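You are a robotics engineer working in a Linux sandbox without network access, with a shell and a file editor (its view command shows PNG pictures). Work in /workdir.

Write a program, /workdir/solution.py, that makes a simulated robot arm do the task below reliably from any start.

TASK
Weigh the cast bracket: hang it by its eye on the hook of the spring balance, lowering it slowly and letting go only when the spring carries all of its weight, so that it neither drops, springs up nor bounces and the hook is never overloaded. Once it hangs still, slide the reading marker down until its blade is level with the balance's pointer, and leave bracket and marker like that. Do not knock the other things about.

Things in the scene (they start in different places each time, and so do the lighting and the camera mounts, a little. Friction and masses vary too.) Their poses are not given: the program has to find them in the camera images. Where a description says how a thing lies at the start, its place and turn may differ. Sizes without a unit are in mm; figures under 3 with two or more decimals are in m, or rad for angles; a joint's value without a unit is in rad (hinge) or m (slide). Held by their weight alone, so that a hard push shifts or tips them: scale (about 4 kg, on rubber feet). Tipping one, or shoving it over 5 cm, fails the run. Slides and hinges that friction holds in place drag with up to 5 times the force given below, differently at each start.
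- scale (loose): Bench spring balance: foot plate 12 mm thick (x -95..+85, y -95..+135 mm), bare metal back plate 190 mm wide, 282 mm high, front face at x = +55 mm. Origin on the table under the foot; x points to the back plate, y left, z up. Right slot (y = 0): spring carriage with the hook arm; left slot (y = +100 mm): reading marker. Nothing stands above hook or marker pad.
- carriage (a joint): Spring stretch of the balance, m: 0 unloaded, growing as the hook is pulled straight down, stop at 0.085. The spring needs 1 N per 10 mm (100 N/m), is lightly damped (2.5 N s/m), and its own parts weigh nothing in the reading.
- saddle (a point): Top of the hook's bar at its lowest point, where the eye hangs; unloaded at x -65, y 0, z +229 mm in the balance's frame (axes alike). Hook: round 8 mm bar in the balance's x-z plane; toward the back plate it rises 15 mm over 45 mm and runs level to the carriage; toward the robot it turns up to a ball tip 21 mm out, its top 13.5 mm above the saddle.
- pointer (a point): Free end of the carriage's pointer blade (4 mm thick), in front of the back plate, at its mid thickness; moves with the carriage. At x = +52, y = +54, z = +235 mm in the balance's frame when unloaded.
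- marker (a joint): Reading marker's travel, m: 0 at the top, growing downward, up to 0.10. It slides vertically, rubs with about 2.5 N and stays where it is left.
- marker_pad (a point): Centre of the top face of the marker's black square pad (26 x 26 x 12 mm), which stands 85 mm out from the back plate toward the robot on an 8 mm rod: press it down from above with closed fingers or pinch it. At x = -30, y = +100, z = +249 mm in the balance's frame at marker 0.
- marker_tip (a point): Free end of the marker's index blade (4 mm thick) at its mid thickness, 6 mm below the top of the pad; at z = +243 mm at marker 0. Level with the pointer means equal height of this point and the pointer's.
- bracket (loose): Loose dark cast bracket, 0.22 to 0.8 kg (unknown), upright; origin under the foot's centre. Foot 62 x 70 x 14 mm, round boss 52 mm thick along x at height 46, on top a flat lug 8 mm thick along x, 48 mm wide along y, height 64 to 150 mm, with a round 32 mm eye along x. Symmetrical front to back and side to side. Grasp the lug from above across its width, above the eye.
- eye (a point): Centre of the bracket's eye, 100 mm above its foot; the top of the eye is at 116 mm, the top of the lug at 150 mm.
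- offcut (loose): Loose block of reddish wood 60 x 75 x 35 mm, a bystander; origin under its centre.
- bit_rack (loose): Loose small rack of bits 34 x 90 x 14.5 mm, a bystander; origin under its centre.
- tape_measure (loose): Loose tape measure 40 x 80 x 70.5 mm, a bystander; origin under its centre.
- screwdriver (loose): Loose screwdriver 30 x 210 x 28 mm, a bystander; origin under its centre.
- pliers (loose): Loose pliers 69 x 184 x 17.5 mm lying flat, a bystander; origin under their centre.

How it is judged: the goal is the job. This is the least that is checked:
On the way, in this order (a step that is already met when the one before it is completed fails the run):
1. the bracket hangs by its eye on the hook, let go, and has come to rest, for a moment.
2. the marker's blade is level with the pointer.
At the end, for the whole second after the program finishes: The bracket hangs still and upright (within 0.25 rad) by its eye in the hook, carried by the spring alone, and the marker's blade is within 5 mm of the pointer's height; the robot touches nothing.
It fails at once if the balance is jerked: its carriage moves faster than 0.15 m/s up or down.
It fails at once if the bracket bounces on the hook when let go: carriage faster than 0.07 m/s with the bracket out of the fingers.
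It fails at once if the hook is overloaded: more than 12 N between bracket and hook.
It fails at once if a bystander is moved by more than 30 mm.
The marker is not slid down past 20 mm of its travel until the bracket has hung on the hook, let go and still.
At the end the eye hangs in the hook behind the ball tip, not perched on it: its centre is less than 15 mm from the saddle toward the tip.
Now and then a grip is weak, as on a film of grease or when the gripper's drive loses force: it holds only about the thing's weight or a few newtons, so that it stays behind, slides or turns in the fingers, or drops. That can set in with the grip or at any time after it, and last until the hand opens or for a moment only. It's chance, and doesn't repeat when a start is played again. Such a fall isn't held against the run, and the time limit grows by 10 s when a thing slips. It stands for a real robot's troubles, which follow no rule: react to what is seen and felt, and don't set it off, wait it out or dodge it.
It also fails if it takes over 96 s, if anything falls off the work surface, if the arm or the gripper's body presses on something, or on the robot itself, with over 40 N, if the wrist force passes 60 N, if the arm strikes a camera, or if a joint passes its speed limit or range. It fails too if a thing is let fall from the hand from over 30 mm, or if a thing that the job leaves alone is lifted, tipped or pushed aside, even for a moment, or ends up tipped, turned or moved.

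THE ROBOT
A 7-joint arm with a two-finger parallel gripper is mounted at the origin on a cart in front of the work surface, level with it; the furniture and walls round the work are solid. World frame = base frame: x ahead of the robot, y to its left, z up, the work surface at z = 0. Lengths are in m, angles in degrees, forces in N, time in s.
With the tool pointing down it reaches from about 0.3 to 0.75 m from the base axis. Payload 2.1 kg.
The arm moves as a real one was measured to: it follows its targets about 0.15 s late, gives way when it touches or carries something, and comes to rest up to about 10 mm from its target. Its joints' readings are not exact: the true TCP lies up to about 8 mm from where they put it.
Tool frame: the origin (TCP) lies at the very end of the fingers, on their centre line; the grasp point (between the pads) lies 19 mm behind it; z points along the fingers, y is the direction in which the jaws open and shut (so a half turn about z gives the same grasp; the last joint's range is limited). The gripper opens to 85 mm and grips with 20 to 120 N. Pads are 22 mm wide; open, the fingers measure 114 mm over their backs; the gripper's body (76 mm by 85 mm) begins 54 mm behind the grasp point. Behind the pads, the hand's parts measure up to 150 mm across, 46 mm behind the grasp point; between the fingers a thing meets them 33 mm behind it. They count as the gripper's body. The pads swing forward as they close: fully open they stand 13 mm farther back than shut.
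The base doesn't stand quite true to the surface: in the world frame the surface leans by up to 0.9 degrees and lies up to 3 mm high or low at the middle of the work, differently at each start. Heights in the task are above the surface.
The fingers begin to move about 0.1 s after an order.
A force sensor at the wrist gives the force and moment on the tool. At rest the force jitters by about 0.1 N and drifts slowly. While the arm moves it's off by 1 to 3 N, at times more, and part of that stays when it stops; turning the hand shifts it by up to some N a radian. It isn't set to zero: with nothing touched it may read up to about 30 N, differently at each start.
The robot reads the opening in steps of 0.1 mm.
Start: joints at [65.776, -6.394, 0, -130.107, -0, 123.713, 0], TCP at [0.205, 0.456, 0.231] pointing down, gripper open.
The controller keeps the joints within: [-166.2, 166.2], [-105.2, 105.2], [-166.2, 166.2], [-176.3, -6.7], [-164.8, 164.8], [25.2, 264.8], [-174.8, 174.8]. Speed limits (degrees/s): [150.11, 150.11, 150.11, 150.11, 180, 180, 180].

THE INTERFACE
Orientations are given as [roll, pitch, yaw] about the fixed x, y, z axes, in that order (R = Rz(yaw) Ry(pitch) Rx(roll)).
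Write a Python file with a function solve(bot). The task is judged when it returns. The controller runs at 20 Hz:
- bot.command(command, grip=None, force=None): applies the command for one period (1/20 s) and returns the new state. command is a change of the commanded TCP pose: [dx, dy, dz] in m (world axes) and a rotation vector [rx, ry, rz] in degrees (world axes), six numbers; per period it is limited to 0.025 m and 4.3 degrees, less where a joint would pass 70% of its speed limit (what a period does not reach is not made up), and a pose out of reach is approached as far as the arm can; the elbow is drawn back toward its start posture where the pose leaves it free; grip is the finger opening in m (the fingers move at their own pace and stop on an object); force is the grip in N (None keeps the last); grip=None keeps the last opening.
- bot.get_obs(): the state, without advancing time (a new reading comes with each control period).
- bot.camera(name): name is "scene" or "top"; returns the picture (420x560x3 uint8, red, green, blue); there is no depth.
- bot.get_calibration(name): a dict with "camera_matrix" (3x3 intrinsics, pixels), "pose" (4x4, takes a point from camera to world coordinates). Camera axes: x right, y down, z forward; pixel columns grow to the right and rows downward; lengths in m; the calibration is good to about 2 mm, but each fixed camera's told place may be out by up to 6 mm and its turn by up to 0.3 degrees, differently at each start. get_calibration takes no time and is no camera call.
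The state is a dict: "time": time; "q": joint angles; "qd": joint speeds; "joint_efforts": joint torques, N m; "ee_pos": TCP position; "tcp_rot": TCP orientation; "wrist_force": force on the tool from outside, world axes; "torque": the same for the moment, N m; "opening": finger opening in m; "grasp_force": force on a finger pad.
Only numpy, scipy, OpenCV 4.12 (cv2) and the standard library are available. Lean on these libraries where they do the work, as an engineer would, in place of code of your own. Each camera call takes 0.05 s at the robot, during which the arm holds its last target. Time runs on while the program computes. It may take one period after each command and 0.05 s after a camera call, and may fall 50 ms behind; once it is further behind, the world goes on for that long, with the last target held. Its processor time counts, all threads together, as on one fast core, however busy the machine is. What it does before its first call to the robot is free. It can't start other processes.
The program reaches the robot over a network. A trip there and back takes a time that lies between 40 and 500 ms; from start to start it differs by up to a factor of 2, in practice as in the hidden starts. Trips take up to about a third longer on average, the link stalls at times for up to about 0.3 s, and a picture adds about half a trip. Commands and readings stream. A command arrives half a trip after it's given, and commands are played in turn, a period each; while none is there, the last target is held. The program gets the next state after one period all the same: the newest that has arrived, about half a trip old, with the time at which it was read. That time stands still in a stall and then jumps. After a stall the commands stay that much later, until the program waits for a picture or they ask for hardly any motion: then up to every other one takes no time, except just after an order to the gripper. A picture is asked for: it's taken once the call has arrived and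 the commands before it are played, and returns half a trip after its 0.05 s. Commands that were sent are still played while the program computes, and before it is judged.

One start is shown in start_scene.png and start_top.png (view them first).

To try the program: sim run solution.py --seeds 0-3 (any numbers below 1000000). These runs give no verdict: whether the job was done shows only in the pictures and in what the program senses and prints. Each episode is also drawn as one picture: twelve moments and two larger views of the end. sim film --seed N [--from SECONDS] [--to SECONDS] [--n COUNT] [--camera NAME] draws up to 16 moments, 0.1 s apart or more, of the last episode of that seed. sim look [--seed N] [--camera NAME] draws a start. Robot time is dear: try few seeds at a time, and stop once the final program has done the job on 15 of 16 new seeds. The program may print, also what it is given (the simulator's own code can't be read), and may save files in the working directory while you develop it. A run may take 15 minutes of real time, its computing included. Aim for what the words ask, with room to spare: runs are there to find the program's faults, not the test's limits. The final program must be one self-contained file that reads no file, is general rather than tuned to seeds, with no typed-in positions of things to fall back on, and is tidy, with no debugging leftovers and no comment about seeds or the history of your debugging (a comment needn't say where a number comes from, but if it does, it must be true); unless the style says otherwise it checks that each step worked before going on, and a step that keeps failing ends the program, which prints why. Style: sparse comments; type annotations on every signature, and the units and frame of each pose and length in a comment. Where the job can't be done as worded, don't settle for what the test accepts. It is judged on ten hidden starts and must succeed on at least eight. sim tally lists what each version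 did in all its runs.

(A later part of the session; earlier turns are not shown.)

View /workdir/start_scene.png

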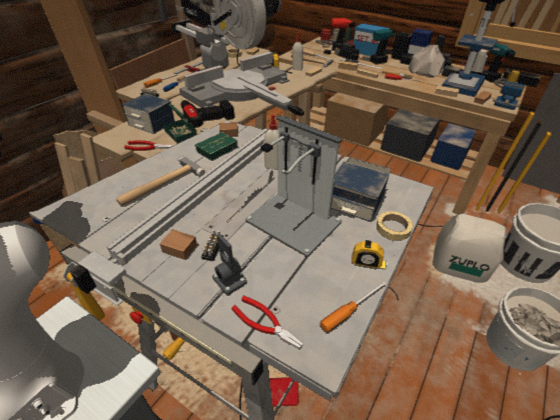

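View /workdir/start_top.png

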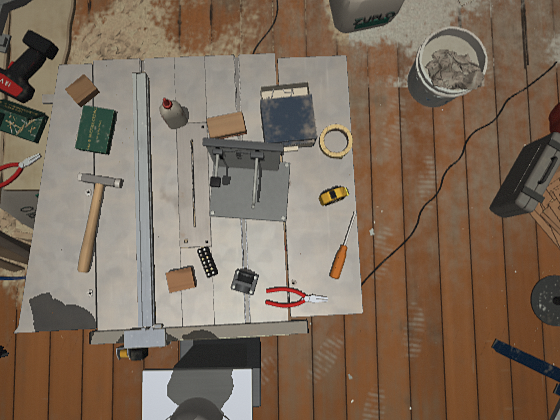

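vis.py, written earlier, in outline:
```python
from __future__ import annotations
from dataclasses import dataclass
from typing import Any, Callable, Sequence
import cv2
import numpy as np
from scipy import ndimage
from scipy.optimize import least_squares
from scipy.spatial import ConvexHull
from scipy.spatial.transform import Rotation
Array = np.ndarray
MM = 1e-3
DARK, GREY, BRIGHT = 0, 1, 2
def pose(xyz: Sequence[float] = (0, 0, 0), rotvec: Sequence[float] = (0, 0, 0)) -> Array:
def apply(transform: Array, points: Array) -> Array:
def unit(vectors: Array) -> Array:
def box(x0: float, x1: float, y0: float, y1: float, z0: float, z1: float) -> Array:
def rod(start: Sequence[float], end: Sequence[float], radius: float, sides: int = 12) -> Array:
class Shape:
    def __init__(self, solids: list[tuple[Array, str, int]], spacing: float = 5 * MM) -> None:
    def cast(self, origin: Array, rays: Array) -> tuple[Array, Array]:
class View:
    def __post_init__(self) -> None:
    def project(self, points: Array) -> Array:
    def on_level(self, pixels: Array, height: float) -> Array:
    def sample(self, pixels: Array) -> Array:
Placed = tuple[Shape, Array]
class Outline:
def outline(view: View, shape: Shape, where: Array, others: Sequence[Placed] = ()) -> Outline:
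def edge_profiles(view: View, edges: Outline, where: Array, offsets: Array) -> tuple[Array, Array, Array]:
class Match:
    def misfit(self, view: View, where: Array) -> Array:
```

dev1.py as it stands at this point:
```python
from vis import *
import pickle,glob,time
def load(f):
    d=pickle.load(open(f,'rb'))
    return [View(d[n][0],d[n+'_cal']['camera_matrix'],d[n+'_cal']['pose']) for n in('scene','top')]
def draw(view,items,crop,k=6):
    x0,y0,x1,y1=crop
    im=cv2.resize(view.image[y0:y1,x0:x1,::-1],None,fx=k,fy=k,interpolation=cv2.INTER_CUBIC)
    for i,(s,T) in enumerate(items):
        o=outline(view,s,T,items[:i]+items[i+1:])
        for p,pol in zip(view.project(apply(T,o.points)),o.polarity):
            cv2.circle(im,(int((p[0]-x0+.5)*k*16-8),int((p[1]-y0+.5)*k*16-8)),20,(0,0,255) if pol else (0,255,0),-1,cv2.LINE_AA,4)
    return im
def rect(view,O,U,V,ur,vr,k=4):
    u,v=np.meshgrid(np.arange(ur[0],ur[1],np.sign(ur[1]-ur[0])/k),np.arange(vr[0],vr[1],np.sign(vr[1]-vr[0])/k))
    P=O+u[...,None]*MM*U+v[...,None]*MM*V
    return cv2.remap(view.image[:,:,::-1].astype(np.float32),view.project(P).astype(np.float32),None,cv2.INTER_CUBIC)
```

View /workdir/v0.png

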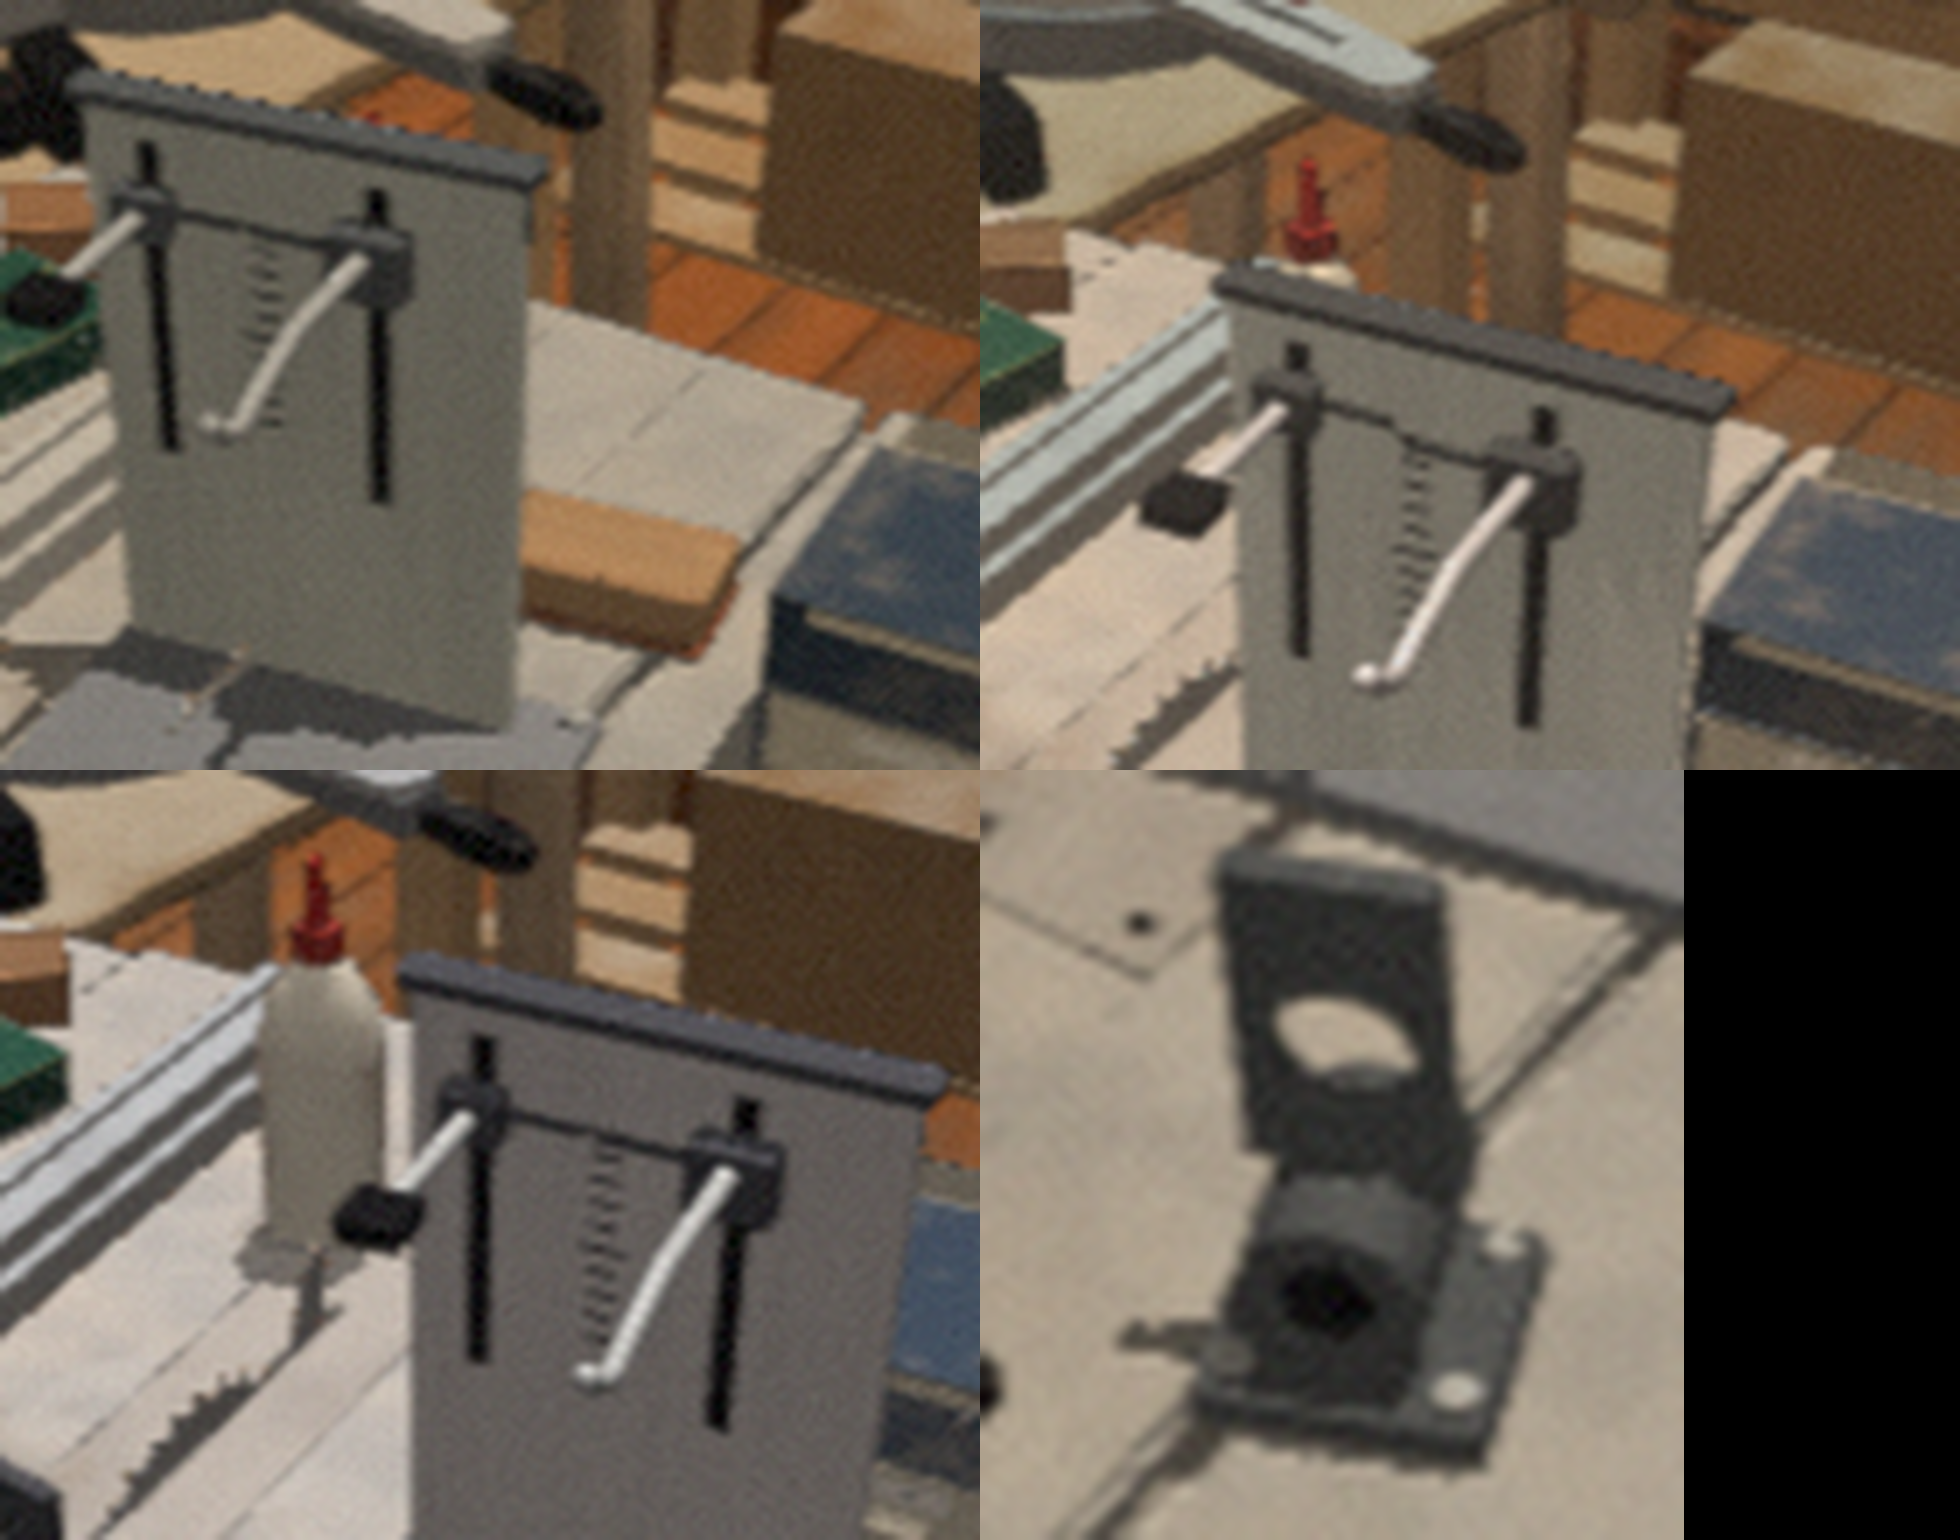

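```bash
cd /workdir; cat > models.py <<'E'
from vis import *

def eye_ring() -> list[Array]:
    """The lug as wedges round its eye (mm, bracket's frame)."""
    rim = [(24, 100), (24, 110), (24, 124), (24, 150), (0, 150), (-24, 150), (-24, 124), (-24, 110),
           (-24, 100), (-24, 90), (-24, 76), (-24, 64), (0, 64), (24, 64), (24, 76), (24, 90)]
    hole = [(16.15 * np.cos(a), 100 + 16.15 * np.sin(a)) for a in np.arange(16) * np.pi / 8]
    return [np.array([(x, y, z) for x in (-4, 4) for y, z in (rim[i - 1], rim[i], hole[i - 1], hole[i])]) for i in range(16)]


BRACKET = Shape([(corners, "bracket", DARK) for corners in
                 [box(-31, 31, -35, 35, 0, 14), rod((-26, 0, 46), (26, 0, 46), 26, 16), box(-20, 20, -20, 20, 14, 40), *eye_ring()]], 4 * MM)
FRAME = Shape([(box(-95, 85, -95, 135, 0, 12), "foot", GREY), (box(55, 67, -75, 115, 12, 282), "plate", GREY),
               (box(51, 71, -78, 118, 282, 290), "cap", GREY),
               (box(54.5, 55, -4, 4, 135, 265), "slot", DARK), (box(54.5, 55, 96, 104, 125, 268), "slot", DARK)], 7 * MM)
CARRIAGE = Shape([(box(41, 55, -17, 17, 220, 250), "carriage", DARK), (box(50, 54, 17, 54, 233, 237), "carriage", DARK),
                  (rod((41, 0, 240), (-20, 0, 240), 4), "hook", BRIGHT), (rod((-20, 0, 240), (-65, 0, 225), 4), "hook", BRIGHT),
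                  (rod((-65, 0, 225), (-88, 0, 239), 4), "hook", BRIGHT)])
MARKER = Shape([(box(45, 55, 87, 113, 231, 255), "marker", DARK), (box(50, 54, 58, 87, 241, 245), "marker", DARK),
                (rod((45, 100, 243), (-17, 100, 243), 4), "rod", BRIGHT), (box(-43, -17, 87, 113, 237, 249), "pad", DARK)], 4 * MM)
PAD = np.array([-30, 100, 249]) * MM


def upright(x: float, y: float, yaw: float, z: float = 0.0) -> Array:
    return pose((x, y, z), (0, 0, yaw))


def dark_spots(view: View, size: int, height: float, count: int) -> Array:
    """World points (m) at the given height of the darkest patches, `size` pixels wide, within the arm's reach."""
    inner = cv2.blur(view.grey, (size, size))
    contrast = np.log(cv2.blur(view.grey, (2 * size + 1, 2 * size + 1)) + 5) - np.log(inner + 5)
    rows, cols = np.nonzero(contrast == ndimage.maximum_filter(contrast, size))
    points = view.on_level(np.c_[cols, rows], height)
    near = (np.hypot(points[:, 0], points[:, 1]) < 0.85) & (points[:, 0] > 0.22) & (np.abs(points[:, 1]) < 0.55)
    return points[near][np.argsort(-contrast[rows, cols][near])[:count]]


def edge_support(view: View, edges: Outline, where: Array, reach: float) -> float:
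    """Share of the edges that the picture shows within `reach` pixels."""
    contrast = edge_profiles(view, edges, where, np.arange(-reach, reach + 0.5))[2]
    return float(np.clip(contrast.max(1) / 25, 0, 1).mean())


def search_scale(top: View) -> Array:
    """Rough world pose (m) of the balance: its black pad proposes places, its outline picks place and turn."""
    nominal = upright(*top.pose[:2, 3] + (0.1, 0), 0)
    parts = [(shape, nominal) for shape in (FRAME, CARRIAGE, MARKER)]
    edges = [outline(top, shape, nominal, parts) for shape, _ in parts]
    guesses = [pose(spot, (0, 0, yaw)) @ pose(-PAD) for spot in dark_spots(top, 9, PAD[2], 12)
               for yaw in np.radians(np.arange(-60, 61, 2.5))]
    return max(guesses, key=lambda where: sum(edge_support(top, e, where, 1) for e in edges))


def silhouette_score(view: View, where: Array) -> float:
    """How much darker than its surroundings the bracket's silhouette at this world pose (m) is."""
    hulls = [view.project(apply(where, corners)) for corners in BRACKET_BULK]
    low = np.vstack(hulls).min(0).astype(int) - 4
    high = np.vstack(hulls).max(0).astype(int) + 5
    if low.min() < 0 or (high > view.grey.shape[::-1]).any():
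        return 0.0
    patch = view.grey[low[1]:high[1], low[0]:high[0]]
    mask = np.zeros(patch.shape, np.uint8)
    for hull in hulls:
        cv2.fillConvexPoly(mask, cv2.convexHull(((hull - low) * 16).astype(np.int32)), 1, shift=4)
    ring = cv2.dilate(mask, np.ones((5, 5), np.uint8)) > mask
    inside = patch[mask > 0]
    return float((patch[ring].mean() - inside.mean() - 0.5 * inside.std()) / patch[ring].mean())

BRACKET_BULK = [c * MM for c in (box(-31, 31, -35, 35, 0, 14), rod((-26, 0, 46), (26, 0, 46), 26), box(-4, 4, -24, 24, 14, 150))]

def search_bracket(views: Sequence[View]) -> Array:
    """Rough world pose (m) of the standing bracket; views are (scene, top)."""
    def best(guesses: list[tuple[float, ...]], keep: int) -> list[tuple[float, ...]]:
        return sorted(guesses, key=lambda g: -sum(silhouette_score(view, upright(*g)) for view in views))[:keep]
    rough = best([(x, y, yaw) for x, y, _ in dark_spots(views[1], 19, 0.03, 8) for yaw in np.radians(np.arange(-90, 90, 15))], 4)
    steps = (-0.006, 0, 0.006)
    return upright(*best([(x + dx, y + dy, yaw + turn) for x, y, yaw in rough
                          for dx in steps for dy in steps for turn in (-0.1, 0, 0.1)], 1)[0])


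def refine(scene_of: Callable[[Array], list[tuple[View, list[Placed], int]]], start: Array, spread: Array,
           reaches: Sequence[float]) -> tuple[Array, list[float]]:
    """Fits parameters so that model edges meet the pictures' edges.

    scene_of(parameters) lists, per picture, the view, the placed shapes and how many of the first of them to fit
    (the rest only hide things). spread is each parameter's expected distance from its start.
    Also returns, per fitted shape, the share of its edge points that found an edge.
    """
    def fitted(x: Array) -> list[tuple[View, Placed, list[Placed]]]:
        return [(view, placed[i], placed[:i] + placed[i + 1:])
                for view, placed, count in scene_of(start + x * spread) for i in range(count)]

    def residuals(x: Array) -> Array:
        return np.concatenate([x, *(m.misfit(view, where) * w for m, w, (view, (_, where), _) in zip(matches, weights, fitted(x)))])

    x = np.zeros(len(start))
    for reach in reaches:
        items = fitted(x)
        matches = [match(view, outline(view, *own, others), own[1], reach) for view, own, others in items]
        for _ in range(2):
            misfits = [m.misfit(view, where) for m, (view, (_, where), _) in zip(matches, fitted(x))]
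            weights = [m.weights / np.hypot(1, e / (0.25 * reach)) / 0.8 for m, e in zip(matches, misfits)]
            x = least_squares(residuals, x, max_nfev=2, method="lm").x if False else gn(residuals, x)
    return start + x * spread, [float(np.sum((np.abs(e) < 0.8) & (m.weights > 0.3)) / max(len(e), 1)) for m, e in zip(matches, misfits)]

def gn(f,x):
    r=f(x); J=np.array([(f(x+1e-3*e)-r)/1e-3 for e in np.eye(len(x))]).T
    return x-np.linalg.lstsq(J,r,rcond=None)[0]

import copy
def moved(view,d):
    v=copy.copy(view); v.pose=view.pose@pose(d[:3],d[3:6]); return v
def yaw_of(T): return np.arctan2(T[1,0],T[0,0])
def survey(views):
    S=search_scale(views[1]); B=search_bracket(views)
    def unpack(p):
        table=pose((0.5,0,p[18]),(p[19],p[20],0))@pose((-0.5,0,0))
        return table@upright(*p[:3]),table@upright(*p[3:6]),[moved(views[0],p[6:12]),moved(views[1],p[12:18])]
    def scene_of(p):
        s,b,vs=unpack(p)
        return [(v,[(FRAME,s),(CARRIAGE,s),(MARKER,s),(BRACKET,b)],4) for v in vs]
    start=np.r_[S[:2,3],yaw_of(S),B[:2,3],yaw_of(B),np.zeros(15)]
    cam=[.003]*3+[.002]*3
    p,q=refine(scene_of,start,np.r_[[.02,.02,.1],[.02,.02,.3],cam,cam,.002,.008,.008],(6,4,3,2,1.5))
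    return p,q,unpack(p),start
E
cat > dev2.py <<'E'
from dev1 import *
from models import *
np.set_printoptions(precision=2,suppress=True,linewidth=200)
res=[]
for f in sorted(glob.glob('data/g_*.pkl')):
    vs=load(f); t=time.time()
    p,q,(s,b,v2),st=survey(vs)
    print(round(time.time()-t,2),p[:6]*[1e3,1e3,57.3,1e3,1e3,57.3],(p-st)*1e3,np.array(q))
    res.append((s,b,v2))
pickle.dump(res,open('res.pkl','wb'))
ims=[]
for s,b,v in (res[0],res[7]):
    it=[(FRAME,s),(CARRIAGE,s),(MARKER,s),(BRACKET,b)]
    ims.append(np.hstack([draw(v[0],it,(200,105,370,300),5),draw(v[1],it,(140,115,350,310),5)]))
cv2.imwrite('v0.png',np.vstack(ims))
E
OMP_NUM_THREADS=1 python3 dev2.py
```

View /workdir/v0.png

```text
0.46 [ 677.34  -61.49   10.05  449.11 -159.46   23.04] [ -1.24  -3.04 -42.78   4.39  -0.23  40.37  -2.72  -0.5   -0.33  -0.54  -0.57   0.9    2.16  -1.38   1.7    2.33   1.41  -0.9    0.46   3.4   11.07] [0.64 0.8  0.13 0.72 0.66 0.65 0.78 0.96]
0.47 [ 686.38 -131.15  -11.64  515.35 -307.37   12.54] [ -8.1   -0.43 -28.56  -4.91  -1.17 -43.03   0.69   0.11   5.67  -2.14   0.27  -0.34   1.84   3.76   2.74  -0.26   0.54   0.32   3.01   3.46   3.36] [0.63 0.61 0.57 0.74 0.7  0.57 0.62 0.75]
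0.46 [ 641.52 -171.19  -11.28  418.74   48.97   -8.54] [  4.22   0.72 -22.33   5.15   8.12 112.82   0.19  -2.17  -4.62   1.13  -1.     0.55  -1.11  -1.52  -0.84   0.92  -0.56   0.44  -2.5   -9.27  -4.28] [0.59 0.61 0.52 0.66 0.58 0.74 0.66 0.93]
0.47 [ 690.93 -137.61   -5.3   529.47  -51.85  -41.36] [  3.7    0.91  -5.23   2.59   1.79 -36.47   0.49   0.85  -1.84  -0.18   0.43   0.9   -1.45  -1.2    0.23   0.79   0.1   -0.84  -0.15   7.98  -1.67] [0.65 0.72 0.07 0.91 0.72 0.52 0.41 0.95]
0.46 [ 650.48 -113.6     1.8   487.48 -204.68  -10.94] [  3.13   4.87 -12.2   -0.36   2.74 -29.08   2.46  -0.81  -3.44   0.09   0.04   1.24  -3.03  -0.14  -0.09   0.38  -1.02  -0.17  -1.33  -1.24 -11.86] [0.65 0.65 0.36 0.71 0.7  0.45 0.5  1.  ]
0.46 [ 655.69 -215.7    -9.76  435.65 -142.64  -23.46] [ -1.9    5.95   4.24  -0.57   2.34 276.05   3.    -2.46  -1.1    0.03  -0.1   -1.51  -1.77   2.45   1.73  -0.95  -1.74   2.    -0.32   0.98  -0.4 ] [0.6  0.63 0.26 0.64 0.73 0.38 0.49 0.54]
0.47 [ 613.7  -203.78    6.24  499.82   16.65   -2.17] [  1.02  -0.75 -22.03   3.47  -0.32 -37.83   0.74   0.96  -2.75   0.4   -0.87   1.72  -2.18  -1.66   1.26   1.76   0.46  -0.34   0.07  -6.23   4.51] [0.64 0.87 0.62 0.71 0.77 0.48 0.61 0.97]
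0.46 [ 491.37 -193.12   12.91  514.54  -54.55   -7.92] [ -1.22   1.73 -36.43   4.22  -0.36  23.51   0.75  -0.37  -0.42   0.35   0.74  -0.13  -0.65   0.36  -0.68  -1.02  -0.62  -0.27  -0.54   2.    -6.12] [0.19 0.09 0.1  0.76 0.31 0.17 0.23 0.42]
0.46 [ 660.64  -51.01   -6.25  509.95 -212.11   37.47] [ -1.76   3.57 -21.88  -1.81  -1.46 -31.39   1.27  -0.71   1.17  -0.77  -0.36  -0.83  -0.32   1.81   1.46  -0.76   0.1    1.17   0.77  11.43  -8.18] [0.6  0.5  0.4  0.8  0.66 0.47 0.57 0.96]
0.46 [669.93 -94.41  -2.83 490.82 -79.08  -6.23] [ 5.55  8.   -5.81  7.84  9.07 53.    1.94  0.09 -6.63 -0.09  0.16 -0.   -4.02 -2.85  1.38  2.59 -2.41  0.4  -1.36 -2.24 12.3 ] [0.63 0.15 0.62 0.73 0.62 0.62 0.6  1.  ]
0.45 [ 663.58 -181.55   -8.43  471.14 -294.78    0.04] [  4.21   6.32 -16.25   5.5    1.21   0.63   0.61   0.21  -5.48   0.21  -0.12   1.14  -2.8   -2.92   2.14   2.59  -0.12  -0.52  -0.59   9.76   7.81] [0.65 0.12 0.54 0.77 0.72 0.59 0.53 0.89]
0.46 [ 697.41 -161.78   -9.99  466.18 -236.99  -16.99] [  5.5    5.77   0.25   6.17   3.16 -34.76   0.2   -1.55  -6.78   0.75   0.19   2.38  -2.28  -2.69   2.76   2.84  -0.4   -1.73  -1.39  -2.2    7.92] [0.64 0.13 0.59 0.7  0.74 0.61 0.53 0.98]
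```

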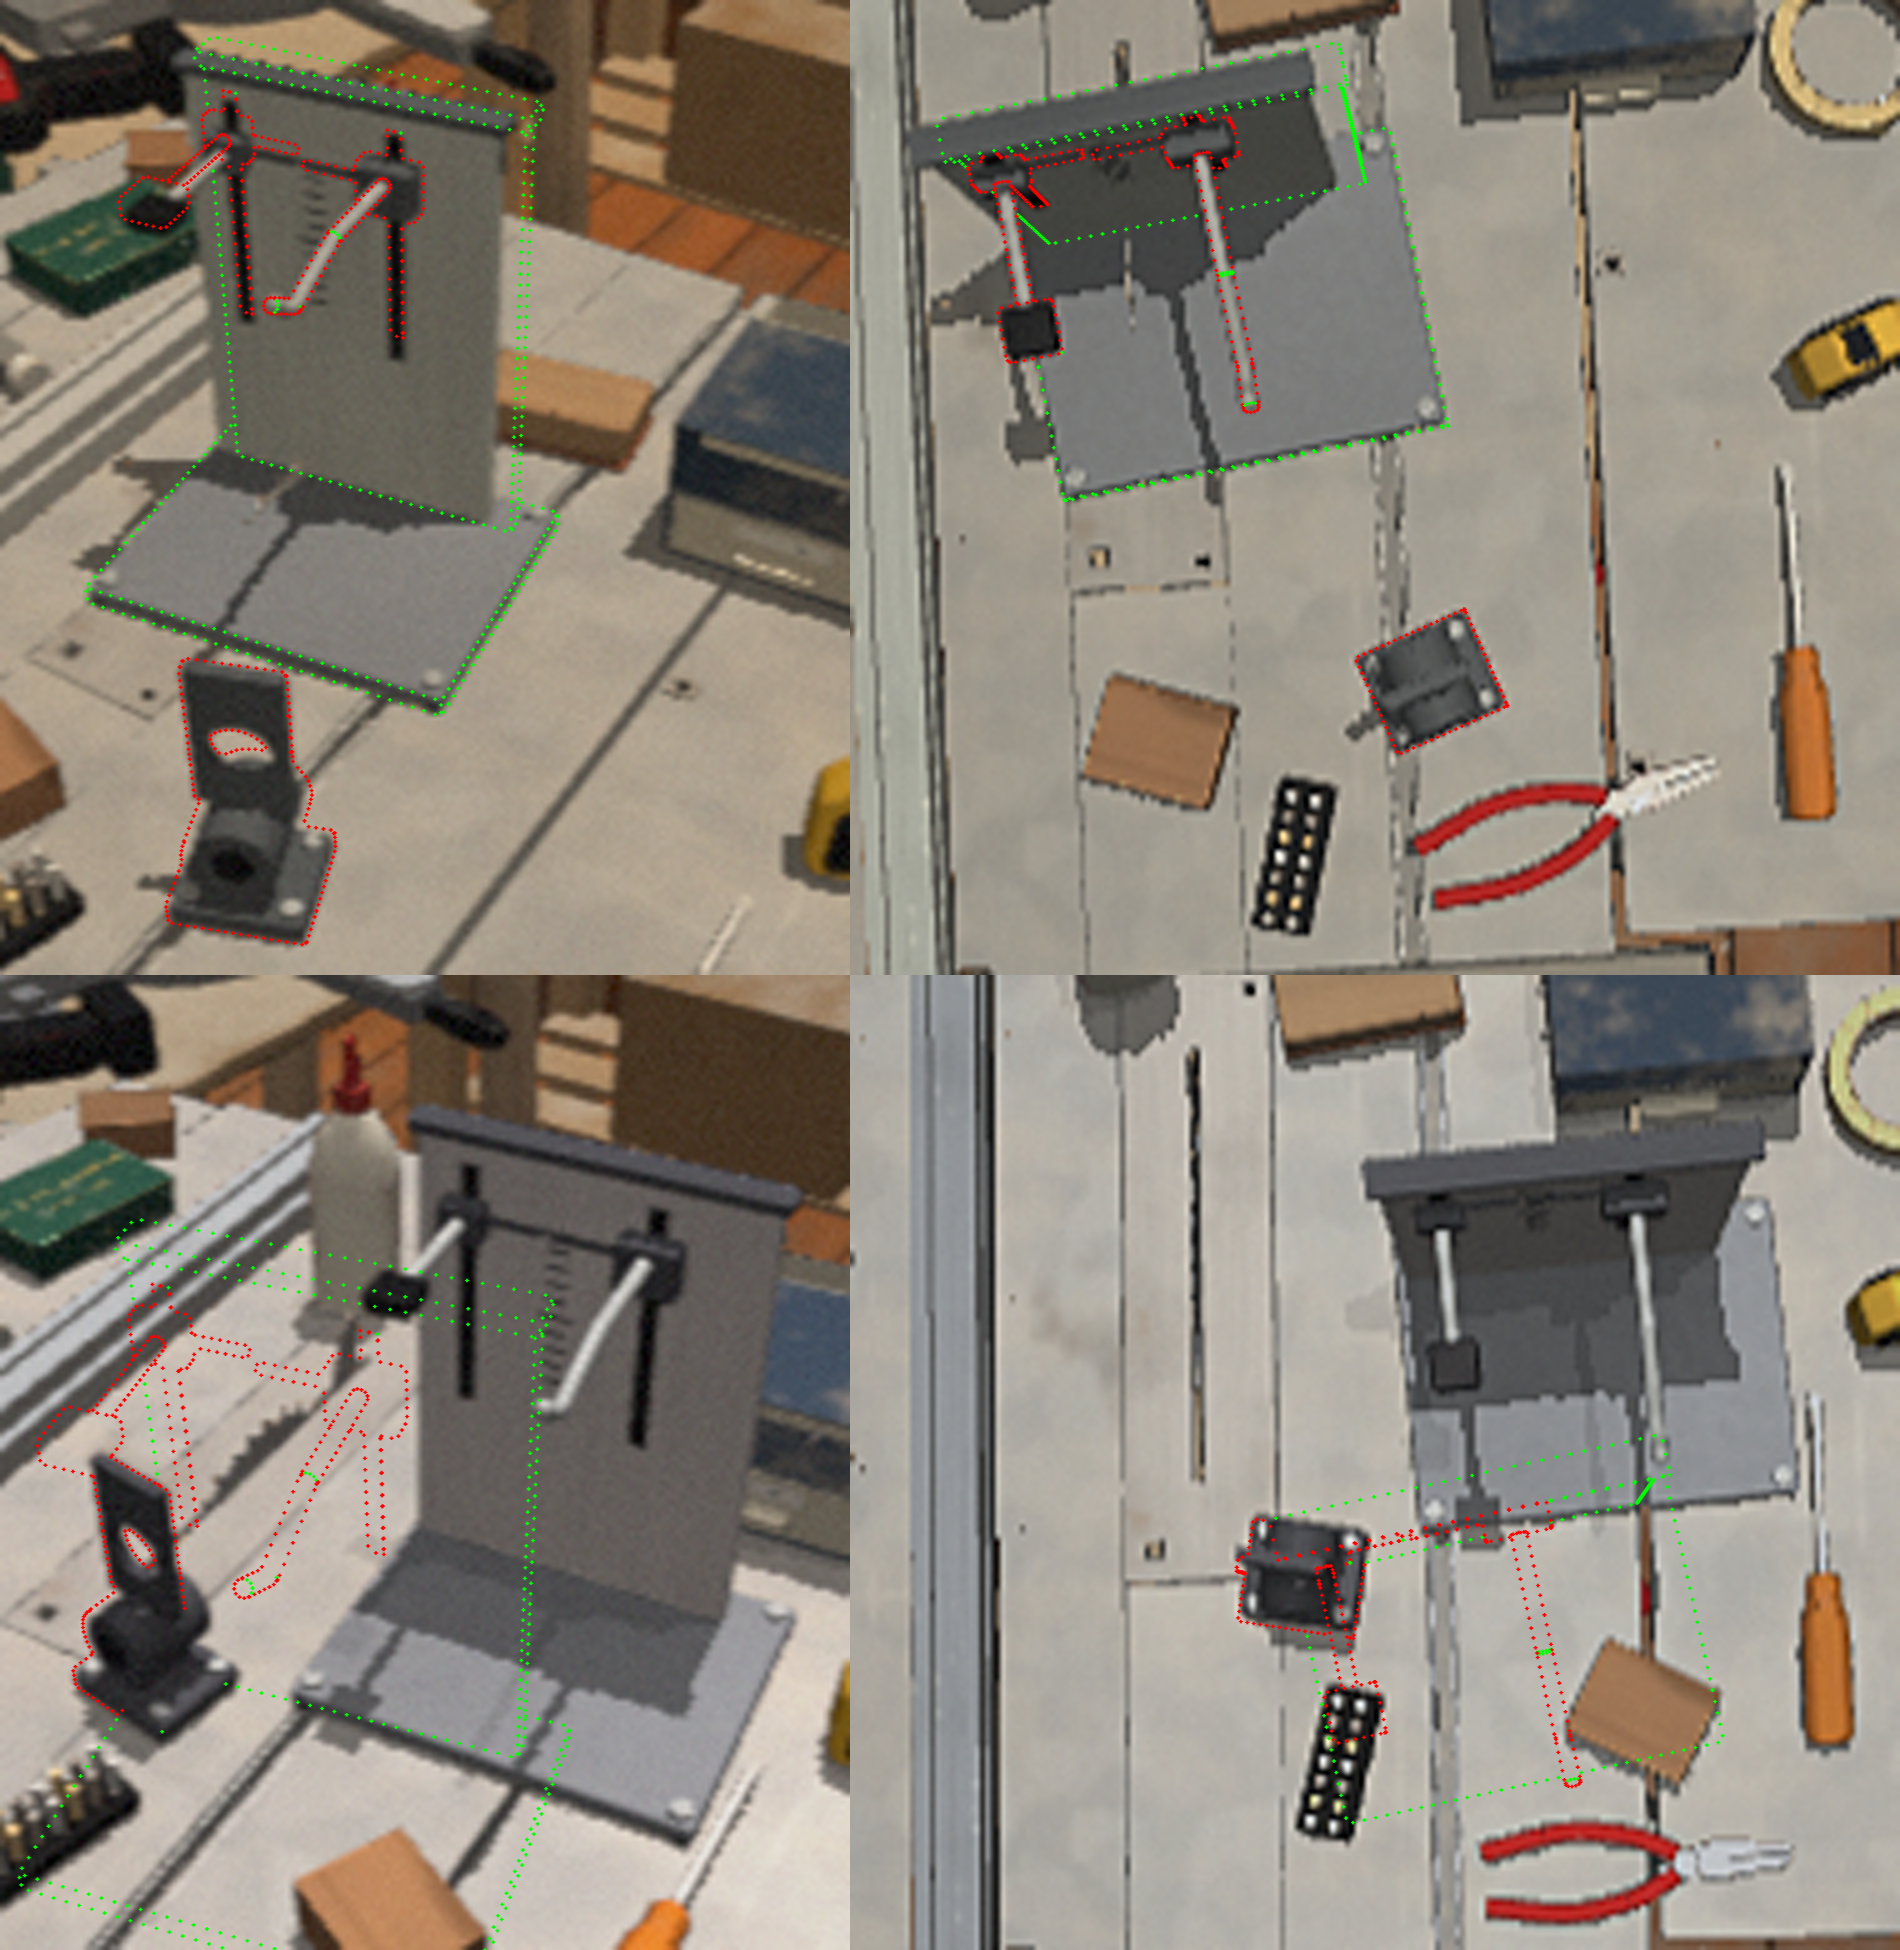

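```bash
cd /workdir; python3 - <<'E'
import re
s=open('models.py').read()
a=s.index('def search_scale'); b=s.index('def silhouette_score')
s=s[:a]+'''def search_scale(views: Sequence[View]) -> Array:
    """Rough world pose (m) of the balance: hook and marker seen from the top propose, all edges in both views decide."""
    top = views[1]
    slope = np.dstack([cv2.Sobel(top.grey, cv2.CV_32F, *order, scale=1 / 8) for order in ((1, 0), (0, 1))])
    slope /= np.linalg.norm(slope, axis=2, keepdims=True) + 8
    nominal = upright(*top.pose[:2, 3] + (0.1, 0), 0)
    parts = [(shape, nominal) for shape in (CARRIAGE, MARKER, FRAME)]
    edges = [[outline(view, shape, nominal, parts) for shape, _ in parts] for view in views]
    guesses, half = [], 48
    for yaw in np.radians(np.arange(-60, 61, 3)):
        where = nominal @ upright(0, 0, yaw)
        centre = top.project(apply(where, SADDLE))
        template = np.zeros((2 * half + 1 + 60, 2 * half + 1 + 60, 2), np.float32)
        for e in edges[1][:2]:
            pixels, normals, _ = edge_profiles(top, e, where, np.zeros(1))
            cols, rows = np.round(pixels - centre + half + 30).astype(int).T
            np.add.at(template, (rows, cols), normals * e.polarity[:, None])
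        col, row = cv2.minMaxLoc(cv2.matchTemplate(slope, template, cv2.TM_CCORR))[3]
        spot = top.on_level(np.array([[col, row]]) + half + 30, SADDLE[2])[0]
        guesses.append(pose(spot, (0, 0, yaw)) @ pose(-SADDLE))
    return max(guesses, key=lambda where: sum(edge_support(view, e, where, reach)
                                              for view, seen, reach in zip(views, edges, (4, 1)) for e in seen))


'''+s[b:]
s=s.replace("search_scale(views[1])","search_scale(views)").replace("PAD = np","SADDLE = np.array([-65, 0, 229]) * MM\nPAD = np")
s=s.replace("box(55, 67, -75, 115, 12, 282)","box(55, 65, -60, 130, 12, 282)").replace("box(51, 71, -78, 118, 282, 290)","box(51, 69, -63, 133, 282, 288)").replace("-4, 4, 135, 265","-4, 4, 122, 262").replace("125, 268","122, 264")
open('models.py','w').write(s)
E
OMP_NUM_THREADS=1 python3 dev2.py
cat > dev3.py <<'E'
from dev1 import *
from models import *
res=pickle.load(open('res.pkl','rb'))
X,Y,Z=np.eye(3)
def avg(cam,obj,O,U,V,ur,vr,k):
    return np.mean([rect(r[2][cam],apply(r[obj],np.array(O)*MM),r[obj][:3,:3]@U,r[obj][:3,:3]@V,ur,vr,k) for r in res],0)
def grid(im,ur,vr,k):
    im=np.clip(im*1.4,0,255).astype(np.uint8)
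    for u in range(min(ur)//20*20,max(ur),20):
        x=int(abs(u-ur[0])*k); cv2.putText(im,str(u),(x,12),0,.4,(0,255,255))
        for v in range(min(vr)//20*20,max(vr),20):
            y=int(abs(v-vr[0])*k); cv2.circle(im,(x,y),1,(0,0,255),-1); cv2.putText(im,str(v),(0,y),0,.4,(0,255,255))
    return im
a=grid(avg(0,0,(55,0,0),Y,Z,(160,-80),(320,100),4),(160,-80),(320,100),4)
b=grid(avg(0,0,(0,0,0),X,Z,(-140,100),(320,100),4),(-140,100),(320,100),4)
c=grid(avg(1,0,(0,0,245),Y,X,(160,-80),(100,-120),4),(160,-80),(100,-120),4)
d=grid(avg(1,0,(0,0,288),Y,X,(160,-80),(100,-120),4),(160,-80),(100,-120),4)
cv2.imwrite('v0.png',np.vstack([np.hstack([a,b]),np.hstack([c,d])]))
E
python3 dev3.py
```

View /workdir/v0.png

```text
0.66 [ 678.04  -60.68   10.18  449.02 -159.33   23.08] [  1.6   -2.97 -31.81   4.3   -0.1   40.94  -2.04  -0.62   0.01  -0.73  -1.36   1.13   1.83  -0.72   0.1    2.89   1.62  -0.26  -0.19   2.77  15.64] [0.74 0.76 0.15 0.74 0.88 0.64 0.67 0.98]
0.65 [ 686.29 -131.1   -11.49  515.23 -307.32   12.52] [ -4.33  -3.81   8.9   -5.04  -1.12 -43.26   0.94   0.34   5.52  -1.92   0.1   -0.28   1.4    3.83   3.84  -0.33   0.86   0.44   3.54   5.44   4.85] [0.73 0.55 0.56 0.75 0.9  0.53 0.62 0.73]
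0.66 [ 641.62 -171.81  -10.96  418.01   47.64   -8.55] [  3.94  -1.59 -34.13   4.41   6.79 112.62   0.39  -2.07  -3.95   1.34  -1.12   0.97  -1.11  -1.02  -0.4    0.74   0.08   0.27  -2.06  -8.27  -3.58] [0.65 0.55 0.5  0.56 0.87 0.63 0.64 0.93]
0.66 [ 691.04 -137.52   -5.21  529.07  -52.03  -41.22] [  8.44   2.82  13.73   2.19   1.62 -33.99   1.05   0.92  -1.56  -0.21  -0.23   0.94  -1.77  -0.63   0.33   0.88   0.52  -0.23   0.02   8.95   0.03] [0.77 0.72 0.07 0.91 0.93 0.47 0.35 0.95]
0.64 [ 490.3  -169.9     2.42  482.86 -208.14  -11.32] [  0.83  -2.11 -10.21  -4.99  -0.72 -35.8    1.08   0.67   1.61   0.02  -0.13   0.09  -0.45   1.17  -1.14  -1.71  -0.26   0.36   0.2   -8.71 -17.21] [0.26 0.09 0.29 0.66 0.44 0.39 0.37 1.  ]
0.66 [ 655.92 -215.42   -9.6   435.17 -142.69  -24.27] [  0.62   2.52 -10.38  -1.05   2.29 261.81   3.39  -2.39  -0.88   0.09  -0.55  -1.24  -2.09   2.83   1.88  -0.72  -1.28   2.23  -0.15   2.39   2.47] [0.67 0.59 0.22 0.64 0.85 0.39 0.54 0.51]
0.66 [ 613.69 -203.71    6.4   499.37   16.42   -2.08] [ -1.92   0.07   6.98   3.02  -0.55 -36.36   0.88   0.73  -1.95   0.11  -1.24   1.42  -1.85  -1.03   1.11   1.9    0.54   0.2    0.16  -5.84   6.96] [0.72 0.74 0.51 0.71 0.94 0.5  0.61 0.98]
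0.66 [ 649.94 -248.86    6.18  515.23  -54.4    -7.17] [-4.51  0.79  3.1   4.91 -0.21 36.7   2.19 -1.92  1.6   0.69  0.15 -0.06 -0.59  3.15 -1.3  -0.57 -0.57  0.58 -0.66 -7.55 17.54] [0.74 0.83 0.33 0.69 0.86 0.77 0.78 0.94]
0.66 [ 661.57  -51.08   -6.11  510.92 -211.75   37.51] [ -8.31   0.38 -54.25  -0.84  -1.1  -30.84   1.89  -1.49  -0.39  -0.27  -0.49  -0.21  -1.43   1.58   5.22  -0.39   0.54   1.01   1.75  13.99  -8.3 ] [0.71 0.45 0.48 0.81 0.91 0.46 0.55 0.96]
0.62 [669.55 -95.01  -2.7  489.87 -79.8   -6.4 ] [ 4.97  5.59  5.18  6.89  8.34 50.19  1.86 -0.13 -5.99 -0.31  0.04 -0.7  -3.67 -2.24  3.95  2.2  -2.24  0.94 -0.08  1.27 11.33] [0.79 0.15 0.42 0.73 0.86 0.52 0.48 0.99]
0.66 [ 663.57 -181.86   -8.05  470.5  -294.73   -0.4 ] [ 8.53  5.23 16.51  4.86  1.26 -6.9   0.76  0.04 -4.69 -0.16 -0.54  0.82 -2.55 -2.11  3.07  2.7   0.04  0.05  0.   11.01 10.9 ] [0.83 0.11 0.5  0.78 0.91 0.52 0.53 0.93]
0.67 [ 697.22 -162.53   -9.83  465.41 -237.74  -16.89] [  6.24   1.   -14.45   5.4    2.41 -32.97   0.36  -1.07  -5.33   0.58   0.28   2.8   -2.09  -2.04   1.94   2.76  -0.02  -2.06  -1.14  -2.02   9.81] [0.75 0.13 0.64 0.72 0.9  0.58 0.42 0.99]
```

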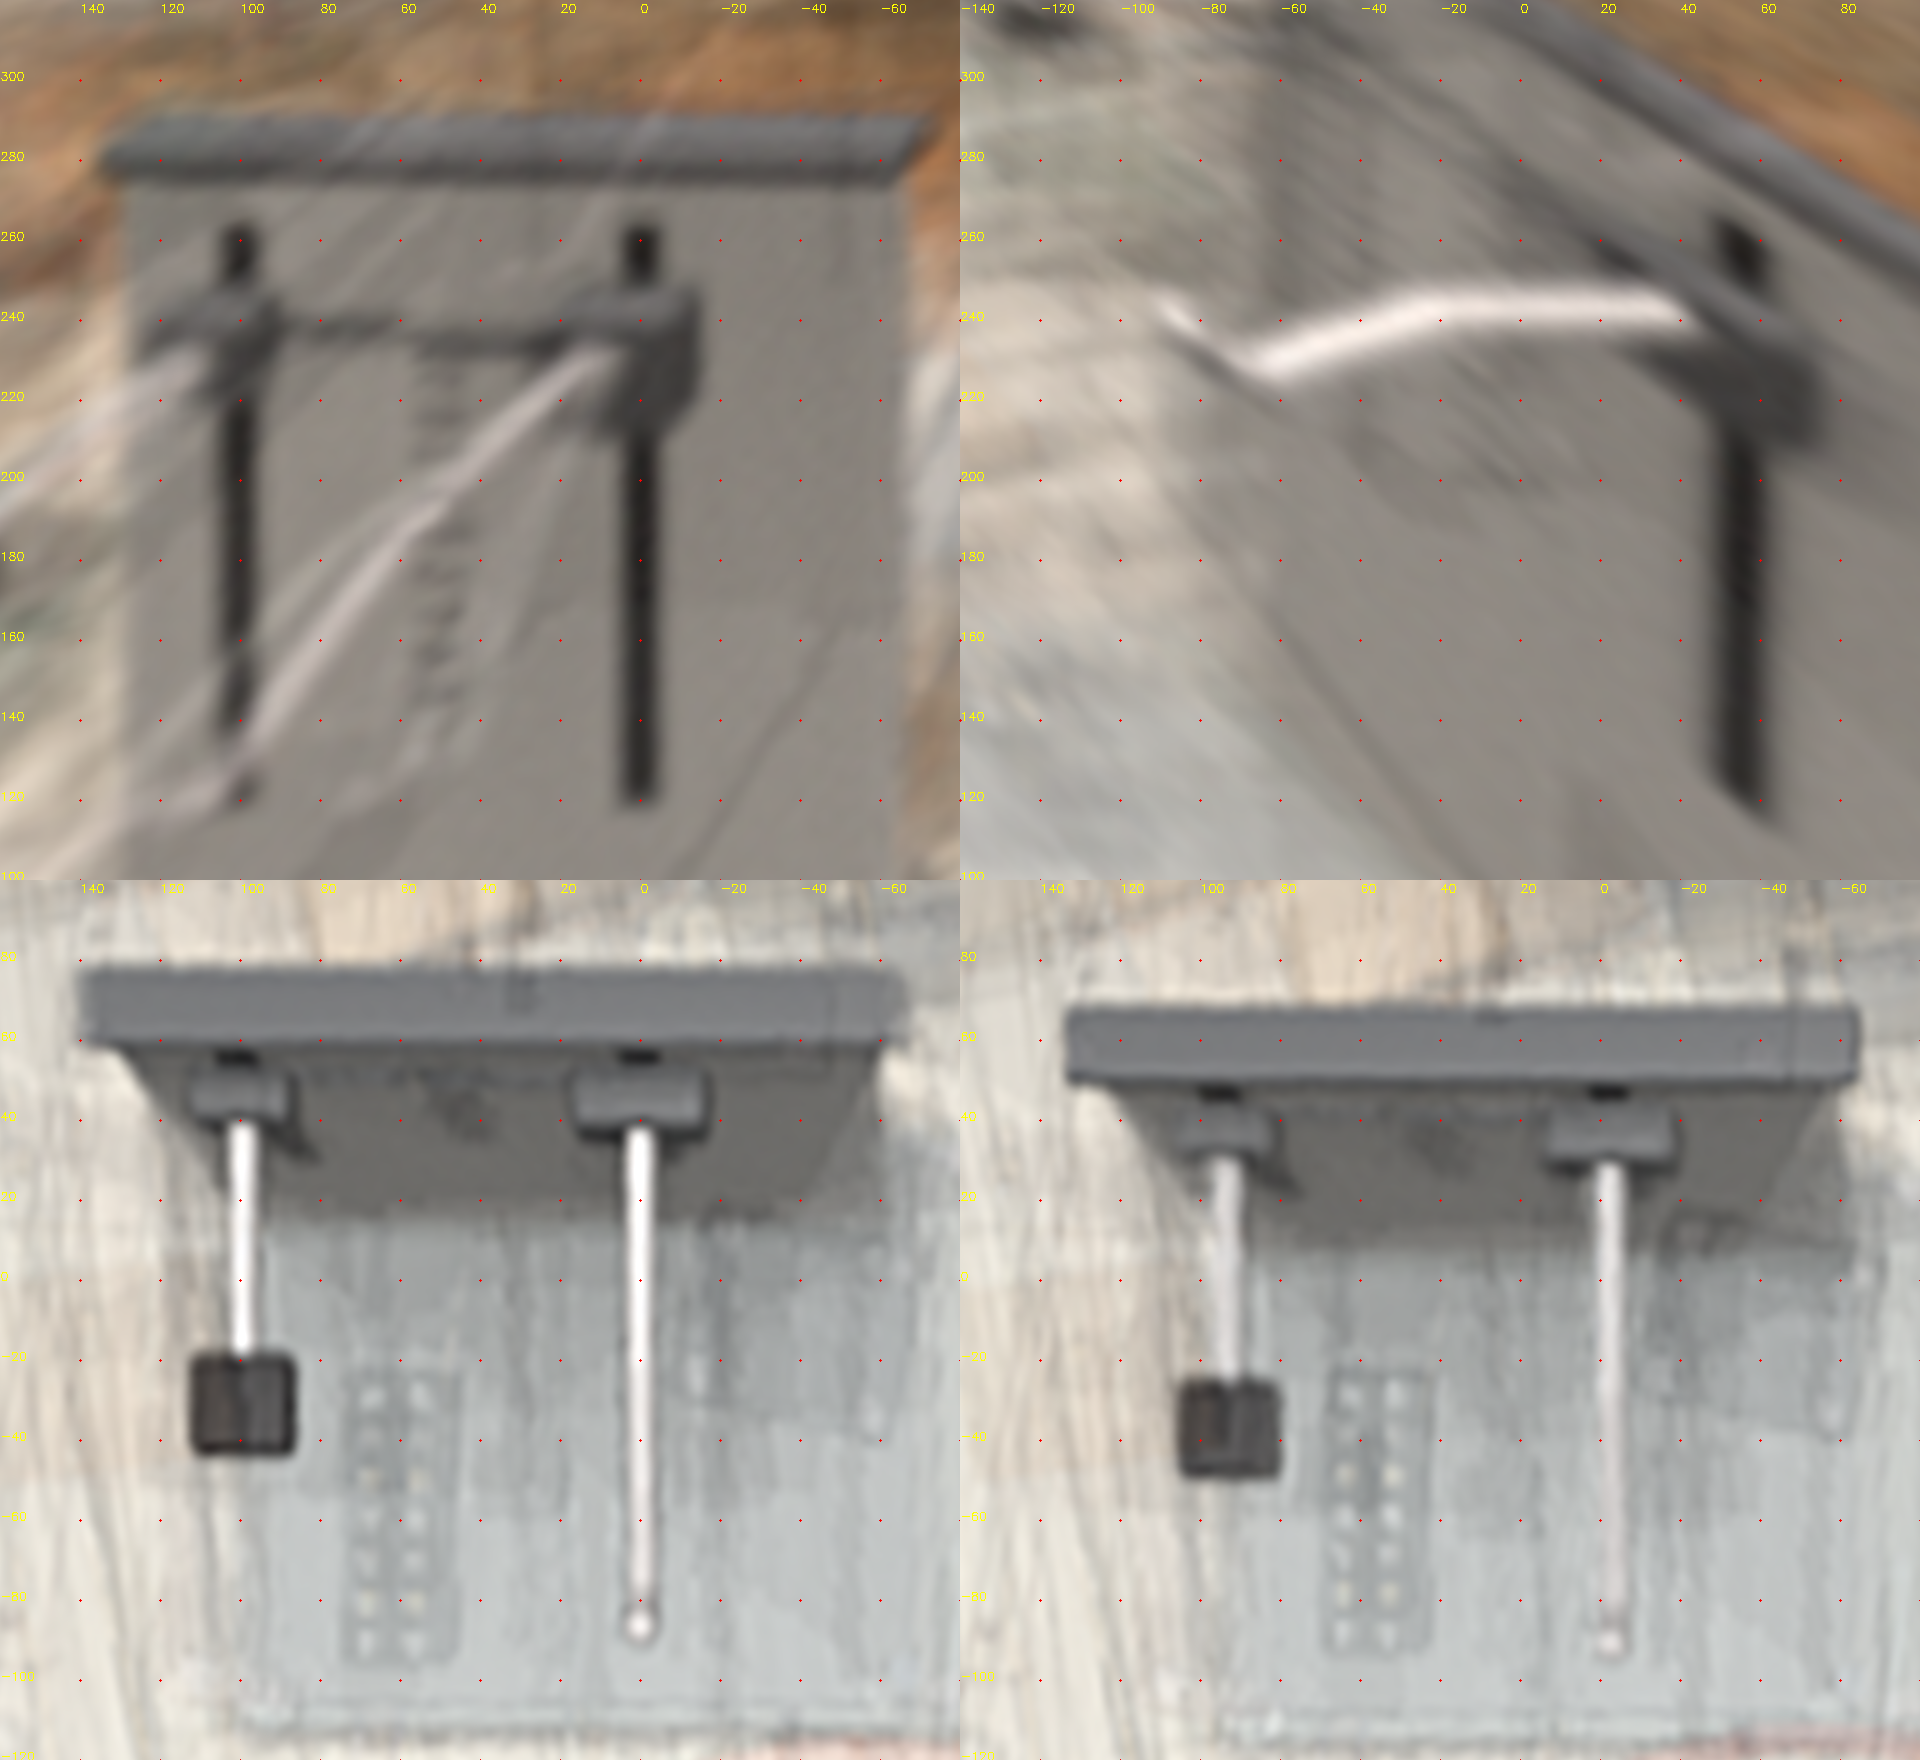

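```bash
cd /workdir; python3 - <<'E'
s=open('models.py').read()
s=s.replace('''    contrast = edge_profiles(view, edges, where, np.arange(-reach, reach + 0.5))[2]
    return float(np.clip(contrast.max(1) / 25, 0, 1).mean())''','''    contrast = edge_profiles(view, edges, where, np.arange(-reach, reach + 0.5))[2]
    return float(np.clip(contrast.max(1) / 12, 0, 1).mean())''')
s=s.replace('''    return max(guesses, key=lambda where: sum(edge_support(view, e, where, reach)
                                              for view, seen, reach in zip(views, edges, (4, 1)) for e in seen))''','''    sc=[[edge_support(view, e, where, reach) for view, seen, reach in zip(views, edges, (4, 1)) for e in seen] for where in guesses]
    if DBG:
        for g,q in zip(guesses,sc): print(g[:2,3],np.degrees(yaw_of(g)),np.array(q))
    return guesses[np.argmax(np.sum(sc,1))]''')
s+="\nDBG=0\n"
open('models.py','w').write(s)
E
python3 - <<'E'
from dev1 import *
import models
np.set_printoptions(precision=2,suppress=True,linewidth=200)
models.DBG=1
models.search_scale(load(sorted(glob.glob('data/g_*.pkl'))[4]))
E
```

```text
[ 0.88 -0.71] -59.99999999999999 [0.45 0.36 0.54 0.47 0.68 0.47]
[ 0.7  -0.41] -57.00000000000001 [0.46 0.67 0.58 0.32 0.71 0.44]
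[ 0.7  -0.41] -54.0 [0.47 0.68 0.58 0.36 0.69 0.4 ]
[ 0.89 -0.73] -51.0 [0.36 0.38 0.52 0.42 0.64 0.49]
[ 0.51 -0.57] -48.00000000000001 [0.53 0.62 0.5  0.5  0.28 0.3 ]
[ 0.52 -0.58] -45.0 [0.47 0.61 0.51 0.5  0.3  0.3 ]
[ 0.89 -0.74] -42.0 [0.3  0.37 0.51 0.41 0.71 0.48]
[ 0.73 -0.06] -39.0 [0.66 0.71 0.65 0.52 0.35 0.5 ]
[ 0.85 -0.7 ] -36.0 [0.36 0.52 0.63 0.43 0.48 0.44]
[ 0.91 -0.75] -33.0 [0.28 0.38 0.51 0.46 0.6  0.46]
[ 0.59 -0.12] -29.999999999999996 [0.78 0.81 0.6  0.43 0.56 0.42]
[ 0.38 -0.26] -26.999999999999993 [0.55 0.61 0.63 0.45 0.68 0.49]
[ 0.76 -0.43] -24.000000000000004 [0.63 0.61 0.64 0.44 0.38 0.37]
[ 0.76 -0.43] -21.0 [0.57 0.58 0.65 0.4  0.41 0.35]
[ 0.63 -0.07] -18.0 [0.84 0.88 0.74 0.32 0.52 0.48]
[0.6  0.22] -14.999999999999998 [0.67 0.76 0.82 0.73 0.09 0.37]
[0.61 0.22] -12.0 [0.7  0.74 0.82 0.74 0.08 0.38]
[0.59 0.1 ] -9.0 [0.71 0.83 0.74 0.43 0.61 0.41]
[ 0.95 -0.25] -6.000000000000001 [0.32 0.35 0.67 0.49 0.39 0.46]
[ 0.32 -0.32] -3.0000000000000004 [0.59 0.77 0.6  0.63 0.58 0.3 ]
[ 0.49 -0.12] 0.0 [0.59 0.87 0.74 0.64 0.47 0.42]
[ 0.49 -0.17] 3.0000000000000004 [0.49 0.96 0.63 0.64 0.67 0.5 ]
[ 0.86 -0.34] 6.000000000000001 [0.5  0.28 0.6  0.62 0.5  0.34]
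[ 0.74 -0.2 ] 9.0 [0.6  0.73 0.5  0.37 0.69 0.33]
[ 0.75 -0.21] 12.0 [0.54 0.71 0.52 0.3  0.64 0.36]
[ 0.72 -0.34] 14.999999999999998 [0.39 0.46 0.63 0.51 0.54 0.4 ]
[ 0.74 -0.16] 18.0 [0.68 0.71 0.68 0.61 0.46 0.51]
[ 0.74 -0.17] 21.0 [0.73 0.74 0.66 0.66 0.47 0.55]
[ 0.75 -0.17] 24.000000000000004 [0.74 0.77 0.64 0.7  0.44 0.52]
[ 0.33 -0.25] 26.999999999999993 [0.58 0.43 0.62 0.58 0.4  0.45]
[ 0.92 -0.64] 29.999999999999996 [0.61 0.7  0.72 0.49 0.37 0.41]
[ 0.34 -0.25] 33.0 [0.63 0.47 0.59 0.53 0.39 0.51]
[0.7  0.31] 36.0 [0.68 0.68 0.82 0.24 0.52 0.43]
[ 0.47 -0.59] 39.0 [0.44 0.69 0.46 0.36 0.44 0.37]
[ 0.48 -0.6 ] 42.0 [0.43 0.61 0.49 0.38 0.46 0.39]
[ 0.45 -0.57] 45.0 [0.41 0.39 0.46 0.35 0.36 0.36]
[ 0.45 -0.57] 48.00000000000001 [0.36 0.41 0.46 0.4  0.31 0.37]
[0.86 0.19] 51.0 [0.62 0.68 0.85 0.5  0.18 0.36]
[0.88 0.34] 54.0 [0.61 0.92 0.82 0.28 0.55 0.43]
[0.94 0.33] 57.00000000000001 [0.63 0.72 0.88 0.28 0.5  0.44]
[0.94 0.33] 59.99999999999999 [0.63 0.69 0.89 0.3  0.44 0.45]
```

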